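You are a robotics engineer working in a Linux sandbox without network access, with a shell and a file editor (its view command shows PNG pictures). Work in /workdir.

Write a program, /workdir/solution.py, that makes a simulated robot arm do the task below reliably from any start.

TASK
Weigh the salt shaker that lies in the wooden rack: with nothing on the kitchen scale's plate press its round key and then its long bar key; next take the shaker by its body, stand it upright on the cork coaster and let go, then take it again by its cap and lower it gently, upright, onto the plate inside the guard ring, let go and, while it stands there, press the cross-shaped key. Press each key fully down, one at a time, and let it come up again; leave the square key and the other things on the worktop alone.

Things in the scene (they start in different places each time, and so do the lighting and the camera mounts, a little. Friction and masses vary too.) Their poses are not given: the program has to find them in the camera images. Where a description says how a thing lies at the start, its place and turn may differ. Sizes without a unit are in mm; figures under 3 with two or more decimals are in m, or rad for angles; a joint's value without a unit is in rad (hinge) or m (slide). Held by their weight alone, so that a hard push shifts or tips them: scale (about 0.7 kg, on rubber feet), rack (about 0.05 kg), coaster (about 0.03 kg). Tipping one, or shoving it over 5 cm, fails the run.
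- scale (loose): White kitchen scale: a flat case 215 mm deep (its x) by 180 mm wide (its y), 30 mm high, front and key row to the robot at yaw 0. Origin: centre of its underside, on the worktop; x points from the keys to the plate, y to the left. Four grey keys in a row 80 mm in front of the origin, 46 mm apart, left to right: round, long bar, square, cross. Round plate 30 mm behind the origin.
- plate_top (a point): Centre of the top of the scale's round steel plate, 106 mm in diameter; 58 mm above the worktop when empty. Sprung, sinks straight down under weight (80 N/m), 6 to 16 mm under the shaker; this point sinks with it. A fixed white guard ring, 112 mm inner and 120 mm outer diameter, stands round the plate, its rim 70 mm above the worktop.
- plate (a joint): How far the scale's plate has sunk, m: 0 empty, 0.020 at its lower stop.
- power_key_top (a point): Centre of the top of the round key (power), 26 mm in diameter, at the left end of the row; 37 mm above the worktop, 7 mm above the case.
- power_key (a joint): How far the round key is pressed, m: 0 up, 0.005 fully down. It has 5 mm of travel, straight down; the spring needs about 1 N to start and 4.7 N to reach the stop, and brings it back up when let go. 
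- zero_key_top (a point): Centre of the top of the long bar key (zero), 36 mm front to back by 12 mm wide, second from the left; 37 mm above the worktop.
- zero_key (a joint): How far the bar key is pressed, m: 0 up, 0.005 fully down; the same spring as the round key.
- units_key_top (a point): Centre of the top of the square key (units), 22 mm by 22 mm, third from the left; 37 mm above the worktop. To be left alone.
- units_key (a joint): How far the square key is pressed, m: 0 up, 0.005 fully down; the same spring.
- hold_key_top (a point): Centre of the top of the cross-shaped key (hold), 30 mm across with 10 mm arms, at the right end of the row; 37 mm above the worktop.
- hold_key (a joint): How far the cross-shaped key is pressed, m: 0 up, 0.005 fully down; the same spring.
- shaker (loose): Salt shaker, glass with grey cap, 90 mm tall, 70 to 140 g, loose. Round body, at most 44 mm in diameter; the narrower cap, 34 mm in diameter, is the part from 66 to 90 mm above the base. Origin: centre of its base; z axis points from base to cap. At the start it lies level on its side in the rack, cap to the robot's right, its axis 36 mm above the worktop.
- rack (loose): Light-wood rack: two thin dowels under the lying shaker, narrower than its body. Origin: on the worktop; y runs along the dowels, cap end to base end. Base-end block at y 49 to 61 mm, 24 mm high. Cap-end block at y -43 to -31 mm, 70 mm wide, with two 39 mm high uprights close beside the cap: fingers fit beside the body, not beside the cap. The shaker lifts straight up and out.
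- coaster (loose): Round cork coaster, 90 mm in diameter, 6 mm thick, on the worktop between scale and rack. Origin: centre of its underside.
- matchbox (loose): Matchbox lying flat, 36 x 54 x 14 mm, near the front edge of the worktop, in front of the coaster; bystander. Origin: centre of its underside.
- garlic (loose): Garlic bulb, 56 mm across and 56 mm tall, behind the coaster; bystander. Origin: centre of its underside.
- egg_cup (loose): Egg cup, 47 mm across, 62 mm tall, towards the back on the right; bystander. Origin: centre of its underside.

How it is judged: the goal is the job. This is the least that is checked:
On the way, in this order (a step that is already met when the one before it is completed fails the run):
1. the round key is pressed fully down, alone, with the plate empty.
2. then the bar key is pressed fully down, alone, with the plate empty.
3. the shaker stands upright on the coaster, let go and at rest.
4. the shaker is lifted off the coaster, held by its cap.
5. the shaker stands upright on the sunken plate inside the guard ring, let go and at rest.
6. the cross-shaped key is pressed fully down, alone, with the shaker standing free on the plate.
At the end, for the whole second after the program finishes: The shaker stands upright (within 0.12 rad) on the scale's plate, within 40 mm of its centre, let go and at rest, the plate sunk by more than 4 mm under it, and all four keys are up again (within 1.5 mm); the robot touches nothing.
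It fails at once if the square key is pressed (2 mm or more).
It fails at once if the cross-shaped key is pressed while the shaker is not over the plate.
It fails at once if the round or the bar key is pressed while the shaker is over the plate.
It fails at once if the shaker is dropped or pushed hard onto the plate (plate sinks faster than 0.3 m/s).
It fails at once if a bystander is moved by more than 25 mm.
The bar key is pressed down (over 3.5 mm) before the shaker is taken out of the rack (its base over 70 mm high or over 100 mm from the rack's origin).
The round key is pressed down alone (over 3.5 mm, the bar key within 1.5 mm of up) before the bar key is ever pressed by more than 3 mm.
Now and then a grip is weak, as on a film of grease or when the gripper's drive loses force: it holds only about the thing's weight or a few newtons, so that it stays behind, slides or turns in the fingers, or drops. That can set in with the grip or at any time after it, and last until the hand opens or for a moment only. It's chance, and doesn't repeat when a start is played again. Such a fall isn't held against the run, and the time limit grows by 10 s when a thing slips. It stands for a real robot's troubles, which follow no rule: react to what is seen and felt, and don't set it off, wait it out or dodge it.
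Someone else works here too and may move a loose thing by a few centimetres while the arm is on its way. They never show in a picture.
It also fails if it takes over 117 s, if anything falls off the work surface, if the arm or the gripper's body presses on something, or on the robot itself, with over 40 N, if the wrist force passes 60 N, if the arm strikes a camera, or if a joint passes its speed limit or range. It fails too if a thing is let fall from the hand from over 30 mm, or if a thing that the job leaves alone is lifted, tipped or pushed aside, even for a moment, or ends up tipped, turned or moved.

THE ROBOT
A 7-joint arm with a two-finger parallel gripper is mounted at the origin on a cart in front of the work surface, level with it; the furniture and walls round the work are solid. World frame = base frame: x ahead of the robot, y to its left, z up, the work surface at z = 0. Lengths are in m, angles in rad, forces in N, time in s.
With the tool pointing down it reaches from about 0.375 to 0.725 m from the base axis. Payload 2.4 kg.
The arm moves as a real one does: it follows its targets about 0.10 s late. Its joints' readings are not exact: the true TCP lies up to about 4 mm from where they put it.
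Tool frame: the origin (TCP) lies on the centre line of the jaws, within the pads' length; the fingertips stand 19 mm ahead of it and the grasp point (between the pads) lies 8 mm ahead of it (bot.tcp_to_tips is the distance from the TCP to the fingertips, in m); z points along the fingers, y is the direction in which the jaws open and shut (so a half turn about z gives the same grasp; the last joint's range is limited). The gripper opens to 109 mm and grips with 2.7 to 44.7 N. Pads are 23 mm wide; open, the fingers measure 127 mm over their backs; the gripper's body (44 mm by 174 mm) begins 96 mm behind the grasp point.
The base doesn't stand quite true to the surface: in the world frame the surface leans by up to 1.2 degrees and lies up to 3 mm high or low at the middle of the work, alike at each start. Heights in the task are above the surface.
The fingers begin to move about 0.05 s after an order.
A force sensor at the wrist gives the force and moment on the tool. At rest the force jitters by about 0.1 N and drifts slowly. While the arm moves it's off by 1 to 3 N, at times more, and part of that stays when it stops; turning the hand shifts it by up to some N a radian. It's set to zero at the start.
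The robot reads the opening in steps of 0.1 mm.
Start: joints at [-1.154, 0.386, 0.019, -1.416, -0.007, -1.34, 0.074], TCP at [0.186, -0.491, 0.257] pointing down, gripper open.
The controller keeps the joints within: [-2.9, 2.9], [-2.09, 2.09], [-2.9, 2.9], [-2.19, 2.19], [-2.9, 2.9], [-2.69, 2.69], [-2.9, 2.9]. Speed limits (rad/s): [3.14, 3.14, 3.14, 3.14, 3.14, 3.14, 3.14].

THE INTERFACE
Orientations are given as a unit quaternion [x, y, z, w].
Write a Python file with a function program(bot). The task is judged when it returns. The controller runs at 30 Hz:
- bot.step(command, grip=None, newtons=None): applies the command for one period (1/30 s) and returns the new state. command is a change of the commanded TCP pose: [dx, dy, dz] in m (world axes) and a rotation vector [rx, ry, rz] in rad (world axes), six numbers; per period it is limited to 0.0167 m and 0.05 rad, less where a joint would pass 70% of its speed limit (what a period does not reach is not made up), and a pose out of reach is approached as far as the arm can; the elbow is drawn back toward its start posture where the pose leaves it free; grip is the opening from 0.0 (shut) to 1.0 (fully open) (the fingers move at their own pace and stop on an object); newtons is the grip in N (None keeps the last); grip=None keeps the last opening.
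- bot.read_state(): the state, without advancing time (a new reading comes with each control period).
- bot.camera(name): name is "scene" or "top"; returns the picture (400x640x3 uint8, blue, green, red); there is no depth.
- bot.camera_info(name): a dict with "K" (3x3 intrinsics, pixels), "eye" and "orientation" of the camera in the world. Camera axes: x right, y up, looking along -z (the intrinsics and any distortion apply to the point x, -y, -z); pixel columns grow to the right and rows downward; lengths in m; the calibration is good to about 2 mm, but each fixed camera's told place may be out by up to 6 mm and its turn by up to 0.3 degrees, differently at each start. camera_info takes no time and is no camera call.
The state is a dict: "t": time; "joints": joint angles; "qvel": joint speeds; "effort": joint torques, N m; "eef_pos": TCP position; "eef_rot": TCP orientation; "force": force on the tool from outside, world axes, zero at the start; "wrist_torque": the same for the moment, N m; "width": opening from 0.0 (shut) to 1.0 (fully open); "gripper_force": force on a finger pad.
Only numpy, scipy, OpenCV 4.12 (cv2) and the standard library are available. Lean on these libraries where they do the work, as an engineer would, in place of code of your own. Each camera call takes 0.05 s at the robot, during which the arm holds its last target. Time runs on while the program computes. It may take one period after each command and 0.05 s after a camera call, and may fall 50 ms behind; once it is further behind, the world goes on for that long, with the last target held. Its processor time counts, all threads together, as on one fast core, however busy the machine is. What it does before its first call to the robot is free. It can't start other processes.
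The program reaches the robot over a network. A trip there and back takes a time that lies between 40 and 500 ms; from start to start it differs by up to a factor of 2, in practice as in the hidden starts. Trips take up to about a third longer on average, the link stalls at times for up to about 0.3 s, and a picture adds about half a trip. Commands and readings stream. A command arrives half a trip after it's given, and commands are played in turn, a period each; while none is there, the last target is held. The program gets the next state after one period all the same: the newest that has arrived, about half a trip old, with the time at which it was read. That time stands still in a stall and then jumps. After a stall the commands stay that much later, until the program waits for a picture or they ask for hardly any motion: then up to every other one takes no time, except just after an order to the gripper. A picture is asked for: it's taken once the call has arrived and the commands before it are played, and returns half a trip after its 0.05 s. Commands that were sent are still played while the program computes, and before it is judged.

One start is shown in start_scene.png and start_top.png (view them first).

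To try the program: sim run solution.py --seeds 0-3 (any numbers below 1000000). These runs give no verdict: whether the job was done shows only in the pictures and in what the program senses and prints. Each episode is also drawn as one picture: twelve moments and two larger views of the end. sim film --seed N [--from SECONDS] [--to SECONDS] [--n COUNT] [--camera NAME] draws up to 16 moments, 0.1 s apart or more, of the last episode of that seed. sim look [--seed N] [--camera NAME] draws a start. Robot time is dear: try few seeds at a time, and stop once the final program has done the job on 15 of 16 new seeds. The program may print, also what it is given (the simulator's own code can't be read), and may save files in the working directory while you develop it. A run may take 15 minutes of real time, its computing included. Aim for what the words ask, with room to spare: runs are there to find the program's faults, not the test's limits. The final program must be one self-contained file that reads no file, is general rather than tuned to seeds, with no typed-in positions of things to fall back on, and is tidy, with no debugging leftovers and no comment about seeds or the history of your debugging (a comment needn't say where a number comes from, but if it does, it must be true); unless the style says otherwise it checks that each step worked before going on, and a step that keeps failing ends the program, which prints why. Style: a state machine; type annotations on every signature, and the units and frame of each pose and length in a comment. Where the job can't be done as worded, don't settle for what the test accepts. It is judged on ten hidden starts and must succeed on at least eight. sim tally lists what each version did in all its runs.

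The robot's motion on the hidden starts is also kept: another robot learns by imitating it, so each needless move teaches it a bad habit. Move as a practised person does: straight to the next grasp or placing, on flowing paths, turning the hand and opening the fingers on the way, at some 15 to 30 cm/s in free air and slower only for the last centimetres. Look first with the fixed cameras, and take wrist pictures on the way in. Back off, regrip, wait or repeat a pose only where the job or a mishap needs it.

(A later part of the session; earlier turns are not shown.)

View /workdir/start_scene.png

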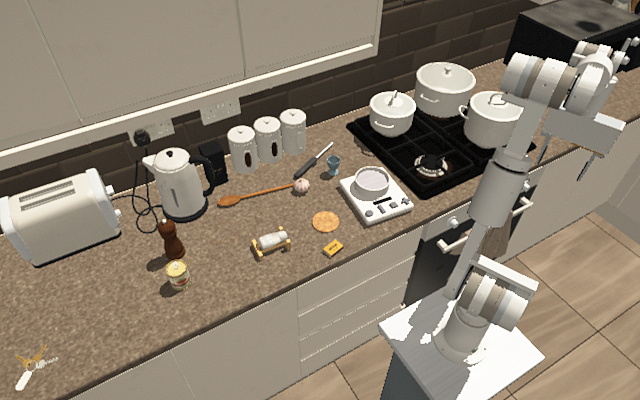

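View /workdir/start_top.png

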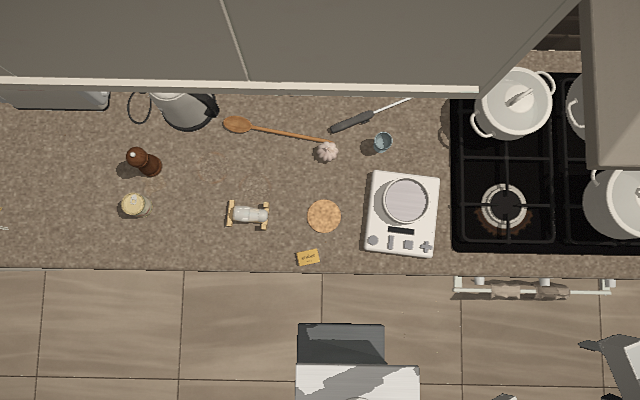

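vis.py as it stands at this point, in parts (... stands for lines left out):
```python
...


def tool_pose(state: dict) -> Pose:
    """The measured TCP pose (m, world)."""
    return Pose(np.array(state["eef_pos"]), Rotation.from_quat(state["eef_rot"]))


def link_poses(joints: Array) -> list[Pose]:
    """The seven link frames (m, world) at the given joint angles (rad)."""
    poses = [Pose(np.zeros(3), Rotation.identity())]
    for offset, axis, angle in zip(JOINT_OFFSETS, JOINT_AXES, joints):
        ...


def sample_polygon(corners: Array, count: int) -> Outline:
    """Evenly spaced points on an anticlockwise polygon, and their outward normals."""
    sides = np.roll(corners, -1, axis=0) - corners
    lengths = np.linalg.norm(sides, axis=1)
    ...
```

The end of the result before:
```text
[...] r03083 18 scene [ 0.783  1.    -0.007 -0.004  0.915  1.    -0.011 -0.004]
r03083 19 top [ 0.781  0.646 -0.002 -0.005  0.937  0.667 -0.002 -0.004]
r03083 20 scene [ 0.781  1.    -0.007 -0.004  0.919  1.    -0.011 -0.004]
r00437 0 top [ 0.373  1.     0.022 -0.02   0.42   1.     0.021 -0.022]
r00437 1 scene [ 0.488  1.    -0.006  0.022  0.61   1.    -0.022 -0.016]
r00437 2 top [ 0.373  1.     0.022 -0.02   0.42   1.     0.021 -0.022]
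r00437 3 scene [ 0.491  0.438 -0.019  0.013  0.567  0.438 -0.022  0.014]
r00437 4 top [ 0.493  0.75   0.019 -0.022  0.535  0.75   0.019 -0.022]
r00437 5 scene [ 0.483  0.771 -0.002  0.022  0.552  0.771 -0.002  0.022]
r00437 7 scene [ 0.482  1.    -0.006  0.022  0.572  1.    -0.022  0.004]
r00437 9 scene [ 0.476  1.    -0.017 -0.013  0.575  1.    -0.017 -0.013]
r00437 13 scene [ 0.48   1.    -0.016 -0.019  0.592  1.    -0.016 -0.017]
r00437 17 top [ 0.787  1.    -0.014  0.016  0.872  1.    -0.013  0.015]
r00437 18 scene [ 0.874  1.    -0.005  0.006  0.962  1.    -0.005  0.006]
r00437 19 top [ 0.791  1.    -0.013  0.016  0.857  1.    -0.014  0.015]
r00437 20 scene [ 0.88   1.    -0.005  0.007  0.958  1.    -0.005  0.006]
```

```bash
cd /workdir; cat > solution.py <<'E'
"""Weigh the salt shaker on the kitchen scale.

A state machine works through the job. Things are found by fitting their outlines to the two fixed
cameras' pictures, and are looked at again just before they are touched. Keys and set-downs are
felt with the wrist sensor. A shaker that slips is looked for and taken up again.

Lengths are in m, angles in rad, forces in N, times in s. "World" is the robot's base frame.
"""
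from __future__ import annotations

from collections import Counter
from dataclasses import dataclass, replace
from enum import Enum, auto
from typing import Any, Callable, Optional, Sequence

import cv2
import numpy as np
from scipy.ndimage import convolve1d
from scipy.spatial.transform import Rotation

Array = np.ndarray
AHEAD, LEFT, UP = np.eye(3)  # the x, y and z axes

# ---------------------------------------------------------------- the things

WORK_MIDDLE = np.array([0.55, 0.12, 0.0])  # m, world: middle of the area that is searched
WORK_REACH = (0.13, 0.40)  # m, world x and y: that area's half sizes
WORKTOP_SLOPE = np.array([0.0, 0.014, 0.0])  # m of rise per m along world x and y

CASE_SIZE = (0.215, 0.180)  # m, scale frame x and y
CASE_HEIGHT = 0.030  # m above the worktop
KEY_HEIGHT = 0.037  # m above the worktop
KEY_TRAVEL = 0.005  # m, downward
KEY_START_FORCE, KEY_STOP_FORCE = 1.0, 4.7  # N
ROUND_KEY = np.array([-0.080, 0.069, KEY_HEIGHT])  # m, scale frame
BAR_KEY = np.array([-0.080, 0.023, KEY_HEIGHT])  # m, scale frame
SQUARE_KEY = np.array([-0.080, -0.023, KEY_HEIGHT])  # m, scale frame
CROSS_KEY = np.array([-0.080, -0.069, KEY_HEIGHT])  # m, scale frame
PLATE_TOP = np.array([0.030, 0.0, 0.058])  # m, scale frame, plate empty
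PLATE_SINK = 0.011  # m, downward, under a shaker of middling weight
PLATE_TRAVEL = 0.020  # m, downward
COASTER_RADIUS = 0.045  # m
COASTER_HEIGHT = 0.006  # m above the worktop
RACK_AXIS_HEIGHT = 0.036  # m above the worktop

# The shaker frame has its origin halfway up the axis, z towards the cap and y level.
SHAKER_HALF = 0.045  # m, from the base to the origin
SHAKER_RADIUS = 0.022  # m
SHAKER_PROFILE = (  # m: height above the base, radius
    (0.0, 0.018), (0.005, 0.0195), (0.025, 0.0215), (0.038, 0.0212),
    (0.080, 0.0165), (0.086, 0.013), (0.090, 0.007))
BODY_GRASP = np.array([0.0, 0.0, -0.004])  # m, shaker frame
CAP_GRASP = np.array([0.0, 0.0, 0.035])  # m, shaker frame
BODY_WIDTHS = (0.036, 0.047)  # m between the pads
CAP_WIDTHS = (0.0295, 0.036)  # m between the pads
STANDING = Rotation.from_euler("z", np.pi / 2)  # shaker frame in the world
LYING = Rotation.from_euler("x", np.pi / 2) * STANDING  # the same, cap to the robot's right

# ------------------------------------------------------------------- the arm

PERIOD = 1 / 30  # s
JOINT_AXES = np.array([UP, LEFT, UP, -LEFT, UP, -LEFT, UP])  # each in its link's frame
JOINT_OFFSETS = np.array(  # m, each in the frame of the link before it
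    [(0, 0, 0), (0, 0, 0.2258), (0, 0.0636, 0), (0, 0, 0.4676),
     (0, -0.0632, 0), (0, 0, 0.356), (0, -0.036, 0)])
ARM_CAPSULES = (  # link, two ends (m, link frame), radius (m)
    (2, (0, 0, 0), (0, 0, 0.4676), 0.056),
    (3, (0, 0.01, 0), (0, -0.07, 0), 0.066),
    (4, (0, 0, 0), (0, 0, 0.22), 0.046),
    (4, (0, 0, 0.22), (0, 0, 0.356), 0.026),
    (5, (0, 0.025, 0), (0, -0.025, 0), 0.040),
    (6, (0, 0, 0), (0, 0, 0.13), 0.026))
WRIST = np.array([0.0, 0.0, -0.3196])  # m, tool frame
WRIST_REACH = (0.41, 0.76)  # m from the shoulder
FULL_OPENING = 0.109  # m
TCP_TO_TIPS = 0.019  # m along the tool's z
TCP_TO_GRASP = 0.008  # m along the tool's z
POINTING_DOWN = Rotation.from_euler("x", np.pi)  # tool frame in the world, at zero yaw and tilt
LOOKOUT = np.array([0.28, -0.40, 0.25])  # m, world: a TCP position that hides none of the work
SAFE_HEIGHT = 0.19  # m, world: a TCP height that clears all of the job's things

FAST, NEAR = 0.27, 0.15  # m/s, in free air and close to things
TURN_SPEED = 1.1  # rad/s
BLEND_TIME = 0.4  # s, to speed up, stop or round a corner
GRIP_FORCE = 25.0  # N
BODY_OPENING, CAP_OPENING = 0.072, 0.060  # m between the pads
GRASP_TILT = np.pi / 4  # rad from vertical: half of the quarter turn that stands the shaker up
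MAX_TILT = 1.08  # rad from vertical: beyond it the hand's body comes too low
MAX_FAILURES = 4  # of any one state


# ------------------------------------------------------------------ geometry

@dataclass(frozen=True)
class Pose:
    """A frame's position (m) and rotation, in the world unless said otherwise."""
    pos: Array
    rot: Rotation

    def at(self, points: Array) -> Array:
        """Outer positions (m) of points given in this frame (m)."""
        return self.pos + points @ self.rot.as_matrix().T

    def axis(self, local: Array) -> Array:
        """Outer direction of one of this frame's axes."""
        return self.rot.as_matrix() @ local

    def moved(self, shift: Array) -> Pose:
        """This pose shifted by a vector (m, outer frame)."""
        return Pose(self.pos + shift, self.rot)

    def at_height(self, z: float) -> Pose:
        """This pose moved straight up or down to z (m, outer frame)."""
        return self.moved(UP * (z - self.pos[2]))

    def inv(self) -> Pose:
        return Pose(-self.rot.inv().apply(self.pos), self.rot.inv())

    def __mul__(self, other: Pose) -> Pose:
        return Pose(self.at(other.pos), self.rot * other.rot)


def turn(axis: Array, angle: float) -> Rotation:
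    """Rotation by an angle (rad) about a unit axis."""
    return Rotation.from_rotvec(axis * angle)


def level_distance(a: Array, b: Array) -> float:
    """Distance (m) between two world points (m) as seen from above."""
    return float(np.linalg.norm((a - b)[:2]))


def hand_angles(rot: Rotation) -> Array:
    """Yaw, tilt about the jaws' axis and roll (rad) of a tool rotation (world)."""
    return (rot * POINTING_DOWN.inv()).as_euler("ZYX")


def hand_rotation(angles: Sequence[float]) -> Rotation:
    """The tool rotation (world) with this yaw, tilt and roll (rad)."""
    return Rotation.from_euler("ZYX", angles) * POINTING_DOWN


def tool_pose(state: dict) -> Pose:
    """The measured TCP pose (m, world)."""
    return Pose(np.array(state["eef_pos"]), Rotation.from_quat(state["eef_rot"]))


def grasp_pose(point: Array, rot: Rotation) -> Pose:
    """The TCP pose (m, world) that puts the grasp point at a point (m, world)."""
    return Pose(point - rot.apply(UP * TCP_TO_GRASP), rot)


def link_poses(joints: Array) -> list[Pose]:
    """The seven link frames (m, world) at the given joint angles (rad)."""
    poses = [Pose(np.zeros(3), Rotation.identity())]
    for offset, axis, angle in zip(JOINT_OFFSETS, JOINT_AXES, joints):
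        poses.append(poses[-1] * Pose(offset, turn(axis, angle)))
    return poses[1:]


def box_corners(low: Sequence[float], high: Sequence[float]) -> Array:
    """The eight corners of an axis-aligned box, in its bounds' frame and units."""
    return np.stack(np.meshgrid(*zip(low, high)), -1).reshape(-1, 3)


def hand_boxes(state: dict) -> list[Array]:
    """Corners (m, tool frame) of the gripper's body and its two fingers."""
    pad = state["width"] * FULL_OPENING / 2
    finger = box_corners((-0.010, pad + 0.003, -0.095), (0.010, pad + 0.011, TCP_TO_TIPS))
    return [box_corners((-0.022, -0.087, -0.179), (0.022, 0.087, -0.095)), finger, finger * (1, -1, 1)]


def circle(radius: float, count: int = 24) -> Array:
    """Corners (m, plane) of an anticlockwise regular polygon round the origin."""
    angles = np.linspace(0, 2 * np.pi, count, endpoint=False)
    return radius * np.c_[np.cos(angles), np.sin(angles)]


def rectangle(depth: float, width: float) -> Array:
    """Corners (m, plane) of an anticlockwise rectangle round the origin."""
    return np.array([(1, 1), (-1, 1), (-1, -1), (1, -1)]) * (depth / 2, width / 2)


def cross(size: float, arm: float) -> Array:
    """Corners (m, plane) of an anticlockwise cross round the origin."""
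    quarter = np.array([size - 1j * arm, size + 1j * arm, arm + 1j * arm]) / 2
    corners = np.concatenate([quarter * 1j ** k for k in range(4)])
    return np.c_[corners.real, corners.imag]


def level_spans(x: float, y: float) -> Array:
    """Two vectors (m, world) along the worktop, of these lengths (m) in x and y."""
    return np.array([length * (axis + UP * (WORKTOP_SLOPE @ axis)) for length, axis in ((x, AHEAD), (y, LEFT))])


# -------------------------------------------------------------------- vision

Outline = tuple[Array, Array]  # pixels, and unit normals towards the low side of the colour feature


@dataclass(frozen=True)
class Camera:
    """A fixed pinhole camera."""
    intrinsics: Array  # pixels
    pose: Pose  # m, world

    def project(self, points: Array) -> Array:
        """Pixels of points (m, world)."""
        rays = ((points - self.pose.pos) @ self.pose.rot.as_matrix() * (1, -1, -1)) @ self.intrinsics.T
        return rays[..., :2] / rays[..., 2:]

    def silhouette(self, points: Array) -> Array:
        """Pixel corners of the convex hull of points (m, world)."""
        return cv2.convexHull(self.project(points).astype(np.float32))[:, 0]

    def moved(self, shift: Array) -> Camera:
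        """This camera shifted by a vector (m, world)."""
        return replace(self, pose=self.pose.moved(shift))


class View:
    """A picture in log colours, NaN where the arm is in the way."""

    def __init__(self, camera: Camera, image: Array, state: dict, hide_hand: bool = True) -> None:
        self.camera = camera
        self.colour = cv2.log(cv2.GaussianBlur(image.astype(np.float32), (3, 3), 0.6) + 10)
        mask = np.zeros(image.shape[:2], np.uint8)
        links = link_poses(state["joints"])
        for link, start, end, radius in ARM_CAPSULES:
            ends = links[link].at(np.array([start, end]))  # m, world
            depth = ((camera.pose.pos - ends) @ camera.pose.axis(UP)).min()  # m along the line of sight
            pixels = np.rint(camera.project(ends)).astype(int).tolist()
            cv2.line(mask, *pixels, 1, int(2 * radius * camera.intrinsics[0, 0] / depth))
        if hide_hand:
            for box in hand_boxes(state):
                cv2.fillConvexPoly(mask, np.rint(camera.silhouette(tool_pose(state).at(box))).astype(np.int32), 1)
        self.colour[cv2.dilate(mask, np.ones((3, 3), np.uint8)) > 0] = np.nan


@dataclass(frozen=True)
class Model:
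    """A thing's outline in a picture, and the colour feature that steps across it."""
    outline: Callable[[Camera, Pose], Outline]
    weights: tuple[float, float, float]  # of log blue, green and red
    min_match: float  # what a fit needs to be believed
    min_seen: float
    signed: bool = True  # False: a step either way counts

    def feature(self, view: View) -> Array:
        return cv2.transform(view.colour, np.float32([self.weights]))

    def edges(self, feature: Array, outline: Outline, shifts: Array, reach: float) -> Array:
        """Saturated steps across the outline's points, a row for each shift; all in pixels."""
        pixels, normals = outline
        centres = shifts.astype(np.float32)[:, None]
        high, low = (cv2.remap(feature, centres + (pixels + side * normals).astype(np.float32), None,
                               cv2.INTER_LINEAR, borderValue=np.nan) for side in (-reach, reach))
        return np.tanh(high - low if self.signed else np.abs(high - low))


@dataclass(frozen=True)
class Fit:
    pose: Pose  # m, world
    match: float  # mean edge strength on the visible outline, at most 1
    seen: float  # visible share of the outline, summed over the views
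    good: bool


def sample_polygon(corners: Array, count: int) -> Outline:
    """Evenly spaced points on an anticlockwise polygon, and their outward normals."""
    sides = np.roll(corners, -1, axis=0) - corners
    lengths = np.linalg.norm(sides, axis=1)
    ends = np.cumsum(lengths)
    along = (np.arange(count) + 0.5) * ends[-1] / count
    side = np.searchsorted(ends, along)
    tangents = sides[side] / lengths[side, None]
    points = corners[side] + tangents * (along - ends[side] + lengths[side])[:, None]
    return points, tangents[:, ::-1] * (1, -1)


def flat_outline(parts: Sequence[tuple[Array, float, int, int]]) -> Callable[[Camera, Pose], Outline]:
    """Outline of level polygons: corners and height (m, thing's frame), samples, +1 if high inside."""
    points, normals = [], []
    for corners, height, count, sign in parts:
        xy, outward = sample_polygon(corners, count)
        points.append(np.c_[xy, np.full(count, height)])
        normals.append(np.c_[sign * outward, np.zeros(count)])
    pairs = np.array([np.vstack(points), np.vstack(points) + 0.001 * np.vstack(normals)])  # m, thing's frame

    def outline(camera: Camera, pose: Pose) -> Outline:
        pixels, beside = camera.project(pose.at(pairs))
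        return pixels, (beside - pixels) / np.linalg.norm(beside - pixels, axis=1, keepdims=True)
    return outline


def solid_outline(parts: Sequence[Array]) -> Callable[[Camera, Pose], Outline]:
    """Silhouette of a union of convex parts, each given by points (m, thing's frame)."""
    def outline(camera: Camera, pose: Pose) -> Outline:
        hulls = [camera.silhouette(pose.at(part)) for part in parts]
        pixels, normals = map(np.vstack, zip(*(sample_polygon(hull, 48) for hull in hulls)))
        if len(hulls) == 1:
            return pixels, normals
        outer = [all(cv2.pointPolygonTest(hull, pixel, False) < 0 for hull in hulls)
                 for pixel in (pixels + 2 * normals).tolist()]
        return pixels[outer], normals[outer]
    return outline


BRIGHT, ORANGE, PALE, GREY = (2.0, 2.0, 0.0), (-2.5, 0.0, 5.0), (6.0, 0.0, -4.0), (4.0, 4.0, 4.0)
KEY_FLANK = KEY_HEIGHT - 0.003  # m above the worktop
SCALE = Model(flat_outline([
    (rectangle(*CASE_SIZE) * 0.99, CASE_HEIGHT - 0.002, 56, 1),
    (rectangle(0.015, 0.068) + (-0.046, 0), CASE_HEIGHT, 24, -1),  # the display
    (circle(0.013) + ROUND_KEY[:2], KEY_FLANK, 12, -1),
    (rectangle(0.036, 0.012) + BAR_KEY[:2], KEY_FLANK, 12, -1),
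    (rectangle(0.022, 0.022) + SQUARE_KEY[:2], KEY_FLANK, 12, -1),
    (cross(0.030, 0.010) + CROSS_KEY[:2], KEY_FLANK, 12, -1)]), BRIGHT, 0.62, 0.4)
COASTER = Model(flat_outline([(circle(COASTER_RADIUS, 48), COASTER_HEIGHT - 0.001, 48, 1)]), ORANGE, 0.6, 0.35)
SHAKER = Model(solid_outline([np.vstack(
    [np.c_[circle(radius), np.full(24, height - SHAKER_HALF)] for height, radius in SHAKER_PROFILE])]),
    PALE, 0.68, 0.55)
SHAKER_ON_SCALE = Model(SHAKER.outline, GREY, 0.75, 0.7, signed=False)


def fit(model: Model, views: Sequence[View], guess: Pose, spans: Array, swing: float = 0.0,
        swing_axis: Array = UP, step: float = 0.006) -> Fit:
    """Search from coarse to fine for the pose whose outline matches the views best.

    It covers the guess (m, world) plus and minus each row of spans (m, world) and the swing (rad)
    about swing_axis (world), beginning on a grid of the given step (m).
    """
    features = [model.feature(view) for view in views]
    lengths = np.linalg.norm(spans, axis=1)
    directions = spans / lengths[:, None]
    best = guess
    while step > 0.0006:
        ticks = [np.arange(-n, n + 1) * step for n in np.rint(lengths / step)]
        places = best.pos + np.stack(np.meshgrid(*ticks), -1).reshape(-1, len(spans)) @ directions
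        angle_step = step / 0.06  # rad
        turns = np.rint(swing / angle_step)
        rotations = [turn(swing_axis, k * angle_step) * best.rot for k in np.arange(-turns, turns + 1)]
        scores = np.zeros((len(rotations), len(places)))
        for view, feature in zip(views, features):
            shifts = view.camera.project(places) - view.camera.project(best.pos)
            for row, rotation in zip(scores, rotations):
                outline = model.outline(view.camera, Pose(best.pos, rotation))
                row += np.nansum(model.edges(feature, outline, shifts, max(0.9, 280 * step)) - 0.2, axis=1)
        rotation, place = np.unravel_index(scores.argmax(), scores.shape)
        best = Pose(places[place], rotations[rotation])
        lengths, swing, step = np.full(len(spans), step), angle_step if swing else 0.0, step / 2
    edges = np.hstack([model.edges(feature, model.outline(view.camera, best), np.zeros((1, 2)), 1.3)
                       for view, feature in zip(views, features)])
    visible = np.isfinite(edges)
    match, seen = float(edges[visible].sum() / max(visible.sum(), 1)), float(visible.mean() * len(views))
    return Fit(best, match, seen, match >= model.min_match and seen >= model.min_seen)


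# -------------------------------------------------------------------- motion

class Mishap(Exception):
    """A step didn't work; the message says how."""


@dataclass(frozen=True)
class Leg:
    """A straight piece of a path."""
    end: Pose  # TCP; m, world
    speed: float  # m/s
    opening: Optional[float]  # m between the pads, ordered once the leg has begun


class Arm:
    """Smooth paths, felt descents and the gripper, on top of the robot's step interface."""

    def __init__(self, bot: Any) -> None:
        self.bot = bot
        self.state = bot.read_state()
        self.target = tool_pose(self.state)  # commanded TCP; m, world
        self.legs: list[Leg] = []  # planned, not yet driven
        self.carrying = False
        self.last_held = 0.0  # s, robot time

    @property
    def width(self) -> float:
        """The opening (m between the pads)."""
        return self.state["width"] * FULL_OPENING

    @property
    def height(self) -> float:
        """The TCP's measured height (m, world)."""
        return self.state["eef_pos"][2]

    def command(self, pose: Pose, opening: Optional[float] = None) -> None:
        """One period towards a TCP pose (m, world), with an opening (m) if given."""
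        change = np.r_[pose.pos - self.target.pos, (pose.rot * self.target.rot.inv()).as_rotvec()]
        self.state = self.bot.step(change, None if opening is None else opening / FULL_OPENING, GRIP_FORCE)
        self.target = pose
        if self.width > 0.02 and self.state["gripper_force"] > 0.2:
            self.last_held = self.state["t"]
        if self.carrying and (self.width < 0.02 or self.state["t"] - self.last_held > 0.3):
            self.carrying = False
            for share in (0.8, 0.6, 0.4, 0.2):
                self.command(Pose(self.target.pos + share * change[:3], turn(change[3:], share) * self.target.rot))
            raise Mishap("the shaker slipped out of the fingers")

    def wait_for(self, done: Callable[[], bool], seconds: float, opening: Optional[float] = None) -> bool:
        """Hold still until done() or for so many seconds; opening in m."""
        for _ in range(round(seconds / PERIOD)):
            self.command(self.target, opening)
            if done():
                return True
        return False

    def catch_up(self) -> None:
        """After a picture: take the pose in which the arm has come to rest as the target."""
        self.state = self.bot.read_state()
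        if not self.is_still():
            self.wait_for(self.is_still, 1.0)
        self.target = tool_pose(self.state)

    def is_still(self) -> bool:
        return bool(np.abs(self.state["qvel"]).max() < 0.03)

    def via(self, pose: Pose, speed: float, opening: Optional[float] = None) -> None:
        """Plan to pass by a TCP pose (m, world) at speed (m/s) on the next move; opening in m."""
        self.legs.append(Leg(pose, speed, opening))

    def move(self, pose: Pose, speed: float, opening: Optional[float] = None) -> None:
        """Drive the planned legs and one to this TCP pose (m, world) as one rounded path."""
        legs, self.legs = self.legs + [Leg(pose, speed, opening)], []
        knots = np.array([np.r_[p.pos, hand_angles(p.rot)] for p in [self.target] + [leg.end for leg in legs]])
        times = np.cumsum([0.0] + [
            max(np.linalg.norm(change[:3]) / leg.speed, np.linalg.norm(change[3:]) / TURN_SPEED, PERIOD)
            for change, leg in zip(np.diff(knots, axis=0), legs)])
        clock = np.arange(PERIOD - BLEND_TIME / 2, times[-1] + BLEND_TIME / 2, PERIOD)
        window = np.hanning(round(BLEND_TIME / PERIOD) + 1)
        path = np.column_stack([np.interp(clock, times, column) for column in knots.T])
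        path = convolve1d(path, window / window.sum(), axis=0, mode="nearest")
        for time, point in zip(clock, path):
            leg = legs[np.searchsorted(times[1:-1], time - BLEND_TIME / 2)]
            self.command(Pose(point[:3], hand_rotation(point[3:])), leg.opening)

    def descend(self, goal: Pose, overshoot: float, force: float, top_speed: float = 0.12,
                give: Callable[[float], float] = lambda _: 0.004) -> tuple[bool, Array]:
        """Go down to a TCP pose (m, world) and up to overshoot (m) beyond it, until force (N) is felt.

        The hand slows from top_speed (m/s) to a creep at the goal. There the target is never more than
        give(felt force) (m) below the measured height, which bounds the push however late readings are.
        Returns whether the force was felt, and rows of measured height (m, world) and felt force (N).
        """
        rest_force, floor = self.state["force"][2], goal.pos[2] - overshoot
        speed, felt, stuck, trace = 0.0, 0.0, 0, []
        while stuck < 30:
            z = self.target.pos[2]  # m, world
            above = max(z - goal.pos[2], 0.0)  # m
            speed = min(speed + 0.5 * PERIOD, top_speed, 0.016 + top_speed * above / 0.03)
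            lead = give(felt) + 1.5 * above + 0.0001 * stuck  # m
            lower = min(z, max(z - speed * PERIOD, self.height - lead, floor))  # m, world
            speed, stuck = (z - lower) / PERIOD, stuck + 1 if z - lower < 0.0001 else 0
            swerve = (goal.rot * self.target.rot.inv()).as_rotvec()
            aligned = Pose(self.target.pos + 0.2 * (goal.pos - self.target.pos), turn(swerve, 0.2) * self.target.rot)
            self.command(aligned.at_height(lower))
            felt = self.state["force"][2] - rest_force
            trace.append((self.height, felt))
            if felt > force and trace[-2:][0][1] > force / 2:
                return True, np.array(trace)
            if lower <= floor and self.height < floor + 0.002:
                break
        return False, np.array(trace)

    def grip(self, widths: tuple[float, float]) -> None:
        """Close on something whose width (m) must lie between these."""
        firm = self.wait_for(lambda: self.state["gripper_force"] > 0.7 * GRIP_FORCE or self.width < 0.02, 1.5, 0.0)
        if not widths[0] < self.width < widths[1]:
            raise Mishap(f"the fingers closed to {self.width * 1000:.0f} mm")
        if not firm:
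            raise Mishap("the grip is weak")
        self.carrying = True

    def release(self, opening: float) -> None:
        """Open towards a width (m) and wait until the fingers are well clear."""
        self.carrying = False
        clear = min(self.width + 0.004, opening - 0.004)  # m between the pads
        if not self.wait_for(lambda: self.width > clear, 2.0, opening):
            raise Mishap("the fingers did not open")


def key_give(force: float) -> float:
    """What is left of a key's travel at this force (N), and a little to seat it (m)."""
    left = np.clip((KEY_STOP_FORCE - force) / (KEY_STOP_FORCE - KEY_START_FORCE), 0, 1) * KEY_TRAVEL
    return min(left + 0.0016, KEY_TRAVEL)


# ------------------------------------------------------------------- the job

class State(Enum):
    SURVEY = auto()
    PRESS_ROUND_KEY = auto()
    PRESS_BAR_KEY = auto()
    TAKE_BY_BODY = auto()
    STAND_ON_COASTER = auto()
    TAKE_BY_CAP = auto()
    SET_ON_PLATE = auto()
    PRESS_CROSS_KEY = auto()
    CHECK_RESULT = auto()
    FIND_SHAKER = auto()
    INSPECT_GRIP = auto()
    LAY_ON_COASTER = auto()
    DONE = auto()


BEFORE_SHAKER = (State.SURVEY, State.PRESS_ROUND_KEY, State.PRESS_BAR_KEY)


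class Job:
    """What is known of the scene, and one method for each state, which returns the next state."""

    def __init__(self, bot: Any) -> None:
        self.bot = bot
        self.arm = Arm(bot)
        self.cameras: dict[str, Camera] = {}
        unknown = Pose(np.full(3, np.nan), Rotation.identity())
        self.scale = self.coaster = unknown  # m, world
        self.shaker = unknown  # m, world: where it last rested
        self.held = unknown  # the shaker; m, tool frame
        self.worktop = WORK_MIDDLE  # m, world: a point of the worktop
        self.hand_registered = False
        self.astray = False  # the shaker has left its planned way, so its surroundings are unknown
        self.fingers_round_shaker = False
        self.taken_from_coaster = False
        self.failures: Counter[State] = Counter()

    def run(self) -> None:
        state = State.SURVEY
        while state is not State.DONE:
            try:
                state = getattr(self, state.name.lower())()
            except Mishap as mishap:
                self.failures[state] += 1
                print(f"{self.arm.state['t']:.1f} s, {state.name}: {mishap}")
                if self.failures[state] >= MAX_FAILURES:
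                    print(f"Giving up: {state.name} failed {MAX_FAILURES} times.")
                    return
                if not (state in BEFORE_SHAKER or self.arm.carrying):
                    state = State.FIND_SHAKER
        print(f"Done after {self.arm.state['t']:.1f} s: the shaker stands on the plate, the cross key was pressed.")

    # ---- looking

    def on_worktop(self, point: Array, height: float) -> Array:
        """The point (m, world) at a height (m) above the worktop, over a given one (m, world)."""
        return np.r_[point[:2], self.worktop[2] + WORKTOP_SLOPE @ (point - self.worktop) + height]

    def shift_scene(self, shift: Array) -> None:
        """Move all that the cameras told by a vector (m, world), to agree with the arm."""
        self.cameras = {name: camera.moved(shift) for name, camera in self.cameras.items()}
        self.scale, self.coaster, self.shaker = (p.moved(shift) for p in (self.scale, self.coaster, self.shaker))
        self.worktop = self.worktop + shift

    def look(self, name: str) -> View:
        """Take a picture. The first one from above that shows the tilted hand ties the cameras to it."""
        image = self.bot.camera(name)
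        self.arm.catch_up()
        state, tool = self.arm.state, self.arm.target
        if name == "top" and not self.hand_registered and abs(hand_angles(tool.rot)[1]) > GRASP_TILT / 2:
            hand = fit(Model(solid_outline(hand_boxes(state)), PALE, 0.65, 0.7),
                       [View(self.cameras[name], image, state, hide_hand=False)], tool, level_spans(0.018, 0.018))
            if hand.good:
                self.shift_scene(tool.pos - hand.pose.pos)
                self.hand_registered = True
        return View(self.cameras[name], image, state)

    def refit(self, what: str, model: Model, views: list[View], guess: Pose, span: float, swing: float) -> Pose:
        """A thing's pose within span (m) and swing (rad) of a guess (m, world); asks both cameras if need be."""
        found = fit(model, views, guess, level_spans(span, span), swing)
        if not found.good and len(views) == 1:
            views.append(self.look("scene" if views[0].camera is self.cameras["top"] else "top"))
            found = fit(model, views, guess, level_spans(span, span), swing)
        if not found.good:
            raise Mishap(f"the {what} is not where it was (match {found.match:.2f}, {found.seen:.2f} in view)")
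        return found.pose

    def spot_scale(self) -> list[View]:
        views = [self.look("scene")]
        self.scale = self.refit("scale", SCALE, views, self.scale, 0.066, 0.3)
        return views

    def spot_coaster(self) -> list[View]:
        views = [self.look("top")]
        self.coaster = self.refit("coaster", COASTER, views, self.coaster, 0.066, 0.0)
        return views

    def spot_shaker(self) -> list[View]:
        standing = self.shaker.axis(UP)[2] > 0.99
        views = [self.look("scene" if standing else "top")]
        model, span = (SHAKER_ON_SCALE, 0.006) if self.is_over_scale(self.shaker.pos) else (SHAKER, 0.06)
        self.shaker = self.refit("shaker", model, views, self.shaker, span, 0.0 if standing else 0.4)
        return views

    def is_over_scale(self, point: Array) -> bool:
        """Whether a point (m, world) lies over the scale's case."""
        return bool((np.abs(self.scale.inv().at(point)[:2]) < np.array(CASE_SIZE) / 2).all())

    def shaker_on_plate(self) -> Pose:
        """The shaker's pose (m, world) in the middle of the sunken plate."""
        centre = self.on_worktop(self.scale.at(PLATE_TOP), PLATE_TOP[2] - PLATE_SINK + SHAKER_HALF)
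        return Pose(centre, self.scale.rot * STANDING)

    def confirm_on_plate(self, views: list[View]) -> None:
        middle = self.shaker_on_plate()
        self.shaker = self.refit("shaker", SHAKER_ON_SCALE, views, middle, 0.018, 0.0)

    def approach(self, hover: Callable[[], Pose], spot: Callable[[], list[View]],
                 opening: Optional[float] = None) -> list[View]:
        """Move to hover() (TCP; m, world) and look again; follow if the thing has been moved. Opening in m."""
        for _ in range(4):
            planned = hover()
            self.arm.move(planned, FAST, opening)
            views = spot()
            if np.linalg.norm(hover().pos - self.arm.target.pos) < 0.016:
                return views
        raise Mishap("the hand can't settle over its goal")

    # ---- poses of the hand

    def pointing_down(self, yaw: float = 0.0) -> Rotation:
        """Fingers down, jaws along world x turned by yaw (rad); of the two ways round, the present one."""
        side = np.sign(hand_angles(self.arm.target.rot)[0])
        return hand_rotation((side * np.pi / 2 + yaw, 0, 0))

    def over_key(self, key: Array, gap: float) -> Pose:
        """TCP pose (m, world) with the fingertips a gap (m) above a key's top (m, scale frame)."""
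        point = self.on_worktop(self.scale.at(key), KEY_HEIGHT + gap + TCP_TO_TIPS)
        return Pose(point, self.pointing_down(self.scale.rot.as_rotvec()[2]))

    def body_grasp(self) -> Pose:
        """TCP pose (m, world) round the lying shaker's body: leaning over its cap if the arm can, else upright."""
        point, axis = self.shaker.at(BODY_GRASP), self.shaker.axis(UP)
        point[2] = max(point[2], self.on_worktop(point, SHAKER_RADIUS + 0.002)[2])
        heading = np.arctan2(axis[0], -axis[1])  # rad; zero with the cap to the robot's right
        side = np.sign(hand_angles(self.arm.target.rot)[0])
        tilt = GRASP_TILT - max(np.arcsin(axis[2]), 0.0)
        leaning = grasp_pose(point, hand_rotation((side * np.pi / 2 + heading, -side * tilt, 0)))
        reach = np.linalg.norm(leaning.at(WRIST) - JOINT_OFFSETS[1])  # m
        if abs(heading) < 0.75 and WRIST_REACH[0] < reach < WRIST_REACH[1]:
            return leaning
        return grasp_pose(point, hand_rotation((heading - np.sign(heading) * np.pi / 2, 0, 0)))

    def cap_grasp(self) -> Pose:
        """TCP pose (m, world) round the standing shaker's cap."""
        return grasp_pose(self.shaker.at(CAP_GRASP), self.pointing_down())

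    def over_coaster(self, rot: Rotation, gap: float) -> Pose:
        """TCP pose (m, world) that holds the shaker, STANDING or LYING, a gap (m) above the coaster."""
        height = COASTER_HEIGHT + gap + (SHAKER_HALF if rot is STANDING else SHAKER_RADIUS)
        return Pose(self.on_worktop(self.coaster.pos, height), rot) * self.held.inv()

    def over_plate(self, gap: float) -> Pose:
        """TCP pose (m, world) that holds the shaker's base a gap (m) above the empty plate."""
        return self.shaker_on_plate().moved(UP * (PLATE_SINK + gap)) * self.held.inv()

    def can_stand_it_up(self) -> bool:
        return abs(hand_angles(self.over_coaster(STANDING, 0.0).rot)[1]) < MAX_TILT

    def keep_high_until(self, goal: Pose) -> None:
        """Off the planned way, cross above everything to a TCP pose (m, world) that isn't close by."""
        start = self.arm.legs[-1].end if self.arm.legs else self.arm.target
        if self.astray and level_distance(start.pos, goal.pos) > 0.04:
            self.arm.via(start.at_height(max(start.pos[2], SAFE_HEIGHT)), NEAR)
            self.arm.via(goal.at_height(max(goal.pos[2], SAFE_HEIGHT)), FAST)

    # ---- actions that several states share

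    def press(self, key: Array) -> float:
        """Press the key (m, scale frame) under the hand to its stop. Returns how much higher (m) it was."""
        top = self.over_key(key, 0.0)
        touched, trace = self.arm.descend(top.moved(UP * 0.003), 0.016, KEY_STOP_FORCE + 2.0, give=key_give)
        heights, forces = trace.T
        free = heights[forces < KEY_START_FORCE + 0.8]  # m, world
        if not (touched and len(free) and free[-1] - heights[-1] > 0.3 * KEY_TRAVEL):
            self.arm.move(self.over_key(key, 0.05), NEAR)
            raise Mishap("no key gave way under the fingers")
        self.arm.wait_for(lambda: False, 2 * PERIOD)
        return heights[-1] + KEY_TRAVEL - top.pos[2]

    def set_down_on_coaster(self, rot: Rotation) -> None:
        """Lower the shaker, STANDING or LYING, until it touches the coaster, and let go."""
        touched, _ = self.arm.descend(self.over_coaster(rot, 0.002), 0.025, 3.5, top_speed=0.07)
        if not touched:
            raise Mishap("the shaker did not meet the coaster")
        height = COASTER_HEIGHT + (SHAKER_HALF if rot is STANDING else SHAKER_RADIUS)  # m above the worktop
        self.shaker = Pose(self.on_worktop((tool_pose(self.arm.state) * self.held).pos, height), rot)
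        for z in np.linspace(self.arm.target.pos[2], self.arm.height, 4)[1:]:
            self.arm.command(self.arm.target.at_height(z))
        self.arm.release(BODY_OPENING)

    # ---- the states of the job

    def survey(self) -> State:
        """Find the scale, the coaster and the shaker, and split the two cameras' disagreement."""
        for name in ("top", "scene"):
            info = self.bot.camera_info(name)
            self.cameras[name] = Camera(
                np.array(info["K"]), Pose(np.array(info["eye"]), Rotation.from_quat(info["orientation"])))
        top, scene = self.look("top"), self.look("scene")
        poses, gaps = [], []
        for what, model, height, rot, swing in (("scale", SCALE, 0.0, Rotation.identity(), 0.45),
                                                ("coaster", COASTER, 0.0, Rotation.identity(), 0.0),
                                                ("shaker", SHAKER, RACK_AXIS_HEIGHT, LYING, 0.6)):
            guess = Pose(self.on_worktop(WORK_MIDDLE, height), rot)
            above = fit(model, [top], guess, level_spans(*WORK_REACH), swing, step=0.009)
            aside = fit(model, [scene], above.pose, level_spans(0.03, 0.03), swing / 4)
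            if not (above.good or aside.good):
                raise Mishap(f"the {what} is not to be seen")
            poses.append(above.pose)
            gaps.append(aside.pose.pos - above.pose.pos)
        gap = np.median(gaps, axis=0)  # m, world
        self.cameras = {"top": top.camera.moved(gap / 2), "scene": scene.camera.moved(-gap / 2)}
        self.scale, self.coaster, self.shaker = (pose.moved(gap / 2) for pose in poses)
        return State.PRESS_ROUND_KEY

    def press_round_key(self) -> State:
        self.approach(lambda: self.over_key(ROUND_KEY, 0.045), self.spot_scale, 0.0)
        self.shift_scene(UP * self.press(ROUND_KEY))
        self.arm.via(self.over_key(ROUND_KEY, 0.018), NEAR)
        return State.PRESS_BAR_KEY

    def press_bar_key(self) -> State:
        self.approach(lambda: self.over_key(BAR_KEY, 0.018), self.spot_scale)
        self.press(BAR_KEY)
        self.arm.via(self.over_key(BAR_KEY, 0.055), NEAR)
        return State.TAKE_BY_BODY

    def take_by_body(self) -> State:
        def before(share: float = 1.0) -> Pose:
            """A TCP pose (m, world) on the way in."""
            grasp = self.body_grasp()
            return grasp.moved(share * (UP * 0.03 - grasp.axis(UP) * 0.05))

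        self.keep_high_until(before())
        self.approach(before, self.spot_shaker, BODY_OPENING)
        grasp = self.body_grasp()
        if self.astray:
            self.arm.move(grasp.moved(UP * 0.05), NEAR)
            if self.arm.descend(grasp.moved(UP * 0.015), 0.015, 4.0, top_speed=0.07)[0]:
                raise Mishap("a finger landed on something")
        else:
            self.arm.via(before(0.35), NEAR)
            self.arm.move(grasp, 0.08)
        self.arm.grip(BODY_WIDTHS)
        self.held = grasp.inv() * self.shaker
        self.arm.via(grasp.moved(UP * 0.06), NEAR)
        return State.STAND_ON_COASTER if self.can_stand_it_up() else State.LAY_ON_COASTER

    def stand_on_coaster(self) -> State:
        self.keep_high_until(self.over_coaster(STANDING, 0.035))
        views = self.approach(lambda: self.over_coaster(STANDING, 0.035), self.spot_coaster)
        expected = self.arm.target * self.held  # m, world
        found = fit(SHAKER, views, expected, level_spans(0.003, 0.024), 1.0, expected.axis(LEFT), step=0.003)
        if found.seen > 0.3:
            if found.match < 0.6 or found.pose.axis(UP)[2] < np.cos(0.25):
                return State.INSPECT_GRIP
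            slide = LEFT * (LEFT @ (found.pose.pos - expected.pos))  # m, world
            self.held = self.arm.target.inv() * expected.moved(slide)
        self.set_down_on_coaster(STANDING)
        self.fingers_round_shaker = True
        return State.TAKE_BY_CAP

    def take_by_cap(self) -> State:
        if self.fingers_round_shaker:
            self.fingers_round_shaker = False
            placed = self.shaker
            self.arm.move(self.cap_grasp(), NEAR)
            self.spot_shaker()
            offset = level_distance(self.shaker.pos, placed.pos)  # m
            if offset > 0.014:
                raise Mishap("the shaker is not where it was put")
            if offset < 0.006:
                self.shaker = placed
            else:
                self.arm.move(self.cap_grasp(), NEAR)
        else:
            self.keep_high_until(self.cap_grasp())
            self.approach(lambda: self.cap_grasp().moved(UP * 0.045), self.spot_shaker, BODY_OPENING)
            if self.arm.descend(self.cap_grasp().moved(UP * 0.003), 0.003, 4.0, top_speed=0.07)[0]:
                raise Mishap("a finger landed on the cap")
        grasp = self.cap_grasp()
        self.arm.grip(CAP_WIDTHS)
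        self.held = grasp.inv() * self.shaker
        self.taken_from_coaster |= level_distance(self.shaker.pos, self.coaster.pos) < COASTER_RADIUS - 0.015
        self.arm.via(grasp.at_height(max(grasp.pos[2] + 0.03, self.over_plate(0.035).pos[2])), NEAR)
        return State.SET_ON_PLATE if self.taken_from_coaster else State.STAND_ON_COASTER

    def set_on_plate(self) -> State:
        self.approach(lambda: self.over_plate(0.032), self.spot_scale)
        bottomed, _ = self.arm.descend(self.over_plate(0.0), PLATE_SINK, 4.0, top_speed=0.09, give=lambda _: 0.006)
        if bottomed:
            self.arm.move(self.arm.target.at_height(self.arm.height + PLATE_TRAVEL - PLATE_SINK), 0.03)
        self.shaker = self.shaker_on_plate()
        self.arm.release(CAP_OPENING)
        clear = self.arm.target.moved(UP * 0.042)  # TCP; m, world
        self.arm.via(clear, NEAR)
        self.arm.via(clear.moved(0.45 * (self.over_key(CROSS_KEY, 0.0).pos - clear.pos) * (1, 1, 0)), FAST, 0.0)
        return State.PRESS_CROSS_KEY

    def press_cross_key(self) -> State:
        self.keep_high_until(self.over_key(CROSS_KEY, 0.045))
        self.confirm_on_plate(self.approach(lambda: self.over_key(CROSS_KEY, 0.045), self.spot_scale, 0.0))
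        self.press(CROSS_KEY)
        return State.CHECK_RESULT

    def check_result(self) -> State:
        self.arm.move(self.over_key(CROSS_KEY, 0.045), NEAR)
        self.confirm_on_plate(self.spot_scale())
        return State.DONE

    # ---- the states that mend a mishap

    def inspect_grip(self) -> State:
        """Show both cameras a shaker that seems to have turned in the fingers, and measure how it sits."""
        self.failures[State.INSPECT_GRIP] += 1
        print(f"{self.arm.state['t']:.1f} s: the shaker seems to have turned in the fingers")
        yaw = hand_angles(self.arm.target.rot)[0]
        self.arm.via(self.arm.target.moved(UP * 0.03), NEAR)
        self.arm.move(Pose(self.on_worktop(self.coaster.pos, 0.12), hand_rotation((yaw, -0.4 * np.sign(yaw), 0))), FAST)
        views, tool = [self.look("top"), self.look("scene")], self.arm.target
        found = fit(SHAKER, views, tool * self.held, 0.03 * np.array([tool.axis(AHEAD), tool.axis(UP)]),
                    1.7, tool.axis(LEFT))
        if found.match > 0.5:
            self.held = tool.inv() * found.pose
        settled = self.failures[State.INSPECT_GRIP] < 2
        if self.failures[State.INSPECT_GRIP] >= MAX_FAILURES:
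            raise Mishap("the shaker keeps turning in the fingers")
        return State.STAND_ON_COASTER if settled and self.can_stand_it_up() else State.LAY_ON_COASTER

    def lay_on_coaster(self) -> State:
        """Lay down a shaker that can't be stood up from this grip, its cap to the right, to take it anew."""
        self.keep_high_until(self.over_coaster(LYING, 0.05))
        self.approach(lambda: self.over_coaster(LYING, 0.05), self.spot_coaster)
        self.set_down_on_coaster(LYING)
        self.arm.via(self.arm.target.moved(UP * 0.05), NEAR)
        self.astray = True
        return State.TAKE_BY_BODY

    def find_shaker(self) -> State:
        """Look for the shaker where it last rested, then everywhere with the arm out of the way."""
        self.arm.legs = []
        if self.arm.width > 0.02:
            self.arm.release(BODY_OPENING)
        lowest = self.shaker.pos[2] + (0.09 if self.shaker.axis(UP)[2] > 0.99 else 0.07)  # m, world
        self.arm.move(self.arm.target.at_height(max(self.arm.target.pos[2], lowest)), NEAR)
        try:
            rested = self.shaker
            self.spot_shaker()
            self.astray |= level_distance(self.shaker.pos, rested.pos) > 0.015
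        except Mishap:
            self.astray = True
            lookout = Pose(LOOKOUT, self.pointing_down())
            self.keep_high_until(lookout)
            self.arm.move(lookout, FAST)
            self.search([self.look("top"), self.look("scene")])
        if self.shaker.axis(UP)[2] < 0.99:
            return State.TAKE_BY_BODY
        on_plate = level_distance(self.shaker.pos, self.shaker_on_plate().pos) < 0.024
        return State.PRESS_CROSS_KEY if on_plate and self.taken_from_coaster else State.TAKE_BY_CAP

    def search(self, views: list[View]) -> None:
        """Find the shaker anywhere, standing or lying, from both cameras' views."""
        self.scale = self.refit("scale", SCALE, views, self.scale, 0.066, 0.3)
        coaster = fit(COASTER, views, self.coaster, level_spans(0.066, 0.066))
        if coaster.good:
            self.coaster = coaster.pose
        plate, floor = self.scale.at(PLATE_TOP), PLATE_TOP[2] - PLATE_SINK  # m, world; m above the worktop
        wide = (WORK_REACH[0] + 0.04, WORK_REACH[1] + 0.05)  # m, world x and y
        for model, areas in ((SHAKER, [(WORK_MIDDLE, COASTER_HEIGHT, wide)]),
                             (SHAKER_ON_SCALE, [(plate, floor, (0.036, 0.036)), (plate, floor + 0.018, (0.06, 0.06)),
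                                                (self.scale.pos, CASE_HEIGHT, (0.11, 0.11))])):
            fits = [self.fit_resting(model, views, self.on_worktop(middle, height), level_spans(*reach), standing)
                    for middle, height, reach in areas for standing in (True, False)]
            best = max(fits, key=lambda found: found.match * found.seen)
            if best.good and best.seen > 1.5:
                self.shaker = best.pose
                return
        raise Mishap("the shaker is not to be seen")

    def fit_resting(self, model: Model, views: list[View], support: Array, spans: Array, standing: bool) -> Fit:
        """The best standing or lying shaker within spans (m, world) of a point (m, world) that it rests on."""
        close = 0.012 * np.eye(3)  # m, world
        if standing:
            found = fit(model, views, Pose(support + UP * SHAKER_HALF, STANDING), spans)
            return fit(model, views, found.pose, close)
        rough = fit(model, views, Pose(support + UP * SHAKER_RADIUS, LYING), spans, np.pi, step=0.008).pose
        both_ways = []
        for heading in (0.0, np.pi):
            pose = Pose(rough.pos, turn(UP, heading) * rough.rot)
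            pose = fit(model, views, pose, close, 0.6, pose.axis(LEFT)).pose
            both_ways.append(fit(model, views, pose, close / 4, 0.15, step=0.003))
        return max(both_ways, key=lambda found: found.match)


def program(bot: Any) -> None:
    """Do the job."""
    Job(bot).run()
E
cat > rec.py <<'E'


_program=program
_fit=fit
_log=[]
def fit(model,views,guess,*a,**k):
    f=_fit(model,views,guess,*a,**k)
    nm={id(SCALE):'scale',id(COASTER):'coaster',id(SHAKER):'shaker',id(SHAKER_ON_SCALE):'onscale'}.get(id(model),'hand')
    _log.append(f"{nm}{len(views)} m{f.match:.2f} s{f.seen:.2f} d{np.round((f.pose.pos-guess.pos)*1e3).astype(int).tolist()} r{(f.pose.rot*guess.rot.inv()).magnitude():.2f}".replace(', ',','))
    return f
def _wrap(n):
    o=getattr(Job,n)
    def w(s):
        t=s.arm.state['t']
        try: return o(s)
        finally: print(f"[{t:.1f} {n}] w{s.arm.width*1e3:.1f}",' | '.join(_log[-7:])); _log.clear()
    setattr(Job,n,w)
for _s in State:
    if _s is not State.DONE:_wrap(_s.name.lower())
_desc=Arm.descend
def _d(s,goal,*a,**k):
    r=_desc(s,goal,*a,**k);_log.append(f"desc {r[0]} at{np.round(s.state['eef_pos']*1e3,1).tolist()} dz{(s.height-goal.pos[2])*1e3:.1f} F{r[1][-1,1]:.1f} n{len(r[1])}");return r
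Arm.descend=_d
def program(bot):
    import pickle,os,traceback
    class B:
        tcp_to_tips=bot.tcp_to_tips
        def __init__(s): s.L=[];s.P=[]
        def step(s,c,grip=None,newtons=None):
            st=bot.step(c,grip,newtons); s.L.append(dict(st,cmd=np.array(c),grip=grip)); return st
        def read_state(s): return bot.read_state()
        def camera_info(s,n): return bot.camera_info(n)
        def camera(s,n):
            im=bot.camera(n); s.P.append((n,im,bot.read_state())); return im
    b=B(); I={n:bot.camera_info(n) for n in('top','scene')}
    try: _program(b)
    except Exception: print(traceback.format_exc())
    finally:
        name='data/r%05d_%d.pkl'%(int(abs(I['top']['eye'][0]*1e7)%1e5),len(b.L)); print(name)
        pickle.dump(dict(L=b.L,P=b.P,I=I),open(name,'wb'))
E
cat > t5.py <<'E'
from solution import *
import solution,pickle,time
d=pickle.load(open('data/s1.pkl','rb'))
for i in range(16):
    class B:
        def read_state(s):return d['s']
        def camera_info(s,n):return d[n+'_i']
        def camera(s,n):return cv2.imread(f'pics/look_{2*i+(1 if n=="top" else 2)}.png')
    j=Job(B());of=solution.fit;L=[]
    def f(*a,**k): r=of(*a,**k);L.append(round(r.match,2));return r
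    solution.fit=f;t=time.process_time()
    try:j.survey()
    except Mishap as e:print(e)
    solution.fit=of
    print(i,L,j.scale.pos.round(2),j.coaster.pos.round(2),j.shaker.pos.round(2),j.shaker.axis(UP).round(2),round(time.process_time()-t,2))
E
python3 t5.py
```

```text
0 [0.96, 0.94, 0.85, 0.93, 0.85, 0.94] [0.55 0.39 0.  ] [0.55 0.18 0.  ] [ 0.56 -0.01  0.03] [ 0.15 -0.99  0.  ] 0.52
1 [0.95, 0.18, 0.9, 0.15, 0.88, 0.16] [ 0.59 -0.11 -0.  ] [ 0.56  0.11 -0.  ] [0.59 0.34 0.04] [-0.04 -1.    0.  ] 0.52
2 [0.89, 0.92, 0.83, 0.95, 0.73, 0.38] [0.54 0.32 0.  ] [0.53 0.13 0.  ] [ 0.57 -0.08  0.03] [-0.26 -0.97  0.  ] 0.47
3 [0.89, 0.38, 0.86, 0.67, 0.65, 0.94] [ 0.52 -0.1  -0.  ] [ 0.5   0.12 -0.  ] [0.51 0.32 0.04] [-0.22 -0.97  0.  ] 0.5
4 [0.91, 0.92, 0.78, 0.9, 0.8, 0.82] [0.52 0.36 0.  ] [ 0.54  0.12 -0.  ] [ 0.56 -0.08  0.03] [-0.07 -1.    0.  ] 0.51
the shaker is not to be seen
5 [0.82, 0.26, 0.65, 0.15, 0.61, 0.33] [nan nan nan] [nan nan nan] [nan nan nan] [0. 0. 1.] 0.51
6 [0.83, 0.37, 0.81, 0.08, 0.78, 0.22] [0.59 0.25 0.  ] [ 0.52  0.06 -0.  ] [ 0.6  -0.16  0.03] [-0.13 -0.99  0.  ] 0.4
7 [0.94, 0.37, 0.86, 0.15, 0.84, 0.15] [0.61 0.37 0.  ] [0.57 0.17 0.  ] [ 0.61 -0.05  0.03] [-0.07 -1.    0.  ] 0.48
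the shaker is not to be seen
8 [0.82, 0.83, 0.73, 0.16, 0.66, 0.22] [nan nan nan] [nan nan nan] [nan nan nan] [0. 0. 1.] 0.37
9 [0.85, 0.34, 0.81, 0.85, 0.74, 0.81] [ 0.58 -0.1  -0.  ] [0.54 0.13 0.  ] [0.56 0.33 0.04] [-0.28 -0.96  0.  ] 0.35
10 [0.84, 0.18, 0.84, 0.57, 0.6, 0.78] [ 0.53 -0.1  -0.  ] [0.52 0.12 0.  ] [0.52 0.3  0.04] [-0.17 -0.99  0.  ] 0.32
11 [0.95, 0.91, 0.88, 0.94, 0.91, 0.93] [0.51 0.25 0.  ] [ 0.51  0.03 -0.  ] [ 0.51 -0.16  0.03] [-0.26 -0.97  0.  ] 0.36
12 [0.86, 0.95, 0.84, 0.91, 0.68, 0.96] [ 0.55 -0.1  -0.  ] [ 0.51  0.11 -0.  ] [0.56 0.35 0.04] [-0.3  -0.96  0.  ] 0.51
13 [0.92, 0.4, 0.87, 0.85, 0.78, 0.96] [ 0.59 -0.11 -0.  ] [ 0.55  0.08 -0.  ] [0.61 0.32 0.04] [-0.31 -0.95  0.  ] 0.69
14 [0.95, 0.34, 0.88, 0.4, 0.84, 0.89] [ 0.53 -0.1  -0.  ] [ 0.51  0.12 -0.  ] [0.53 0.32 0.04] [ 0.15 -0.99  0.  ] 0.58
15 [0.79, 0.37, 0.74, 0.85, 0.73, 0.92] [ 0.52 -0.11 -0.  ] [0.47 0.12 0.  ] [0.51 0.32 0.04] [-0.15 -0.99  0.  ] 0.55
```

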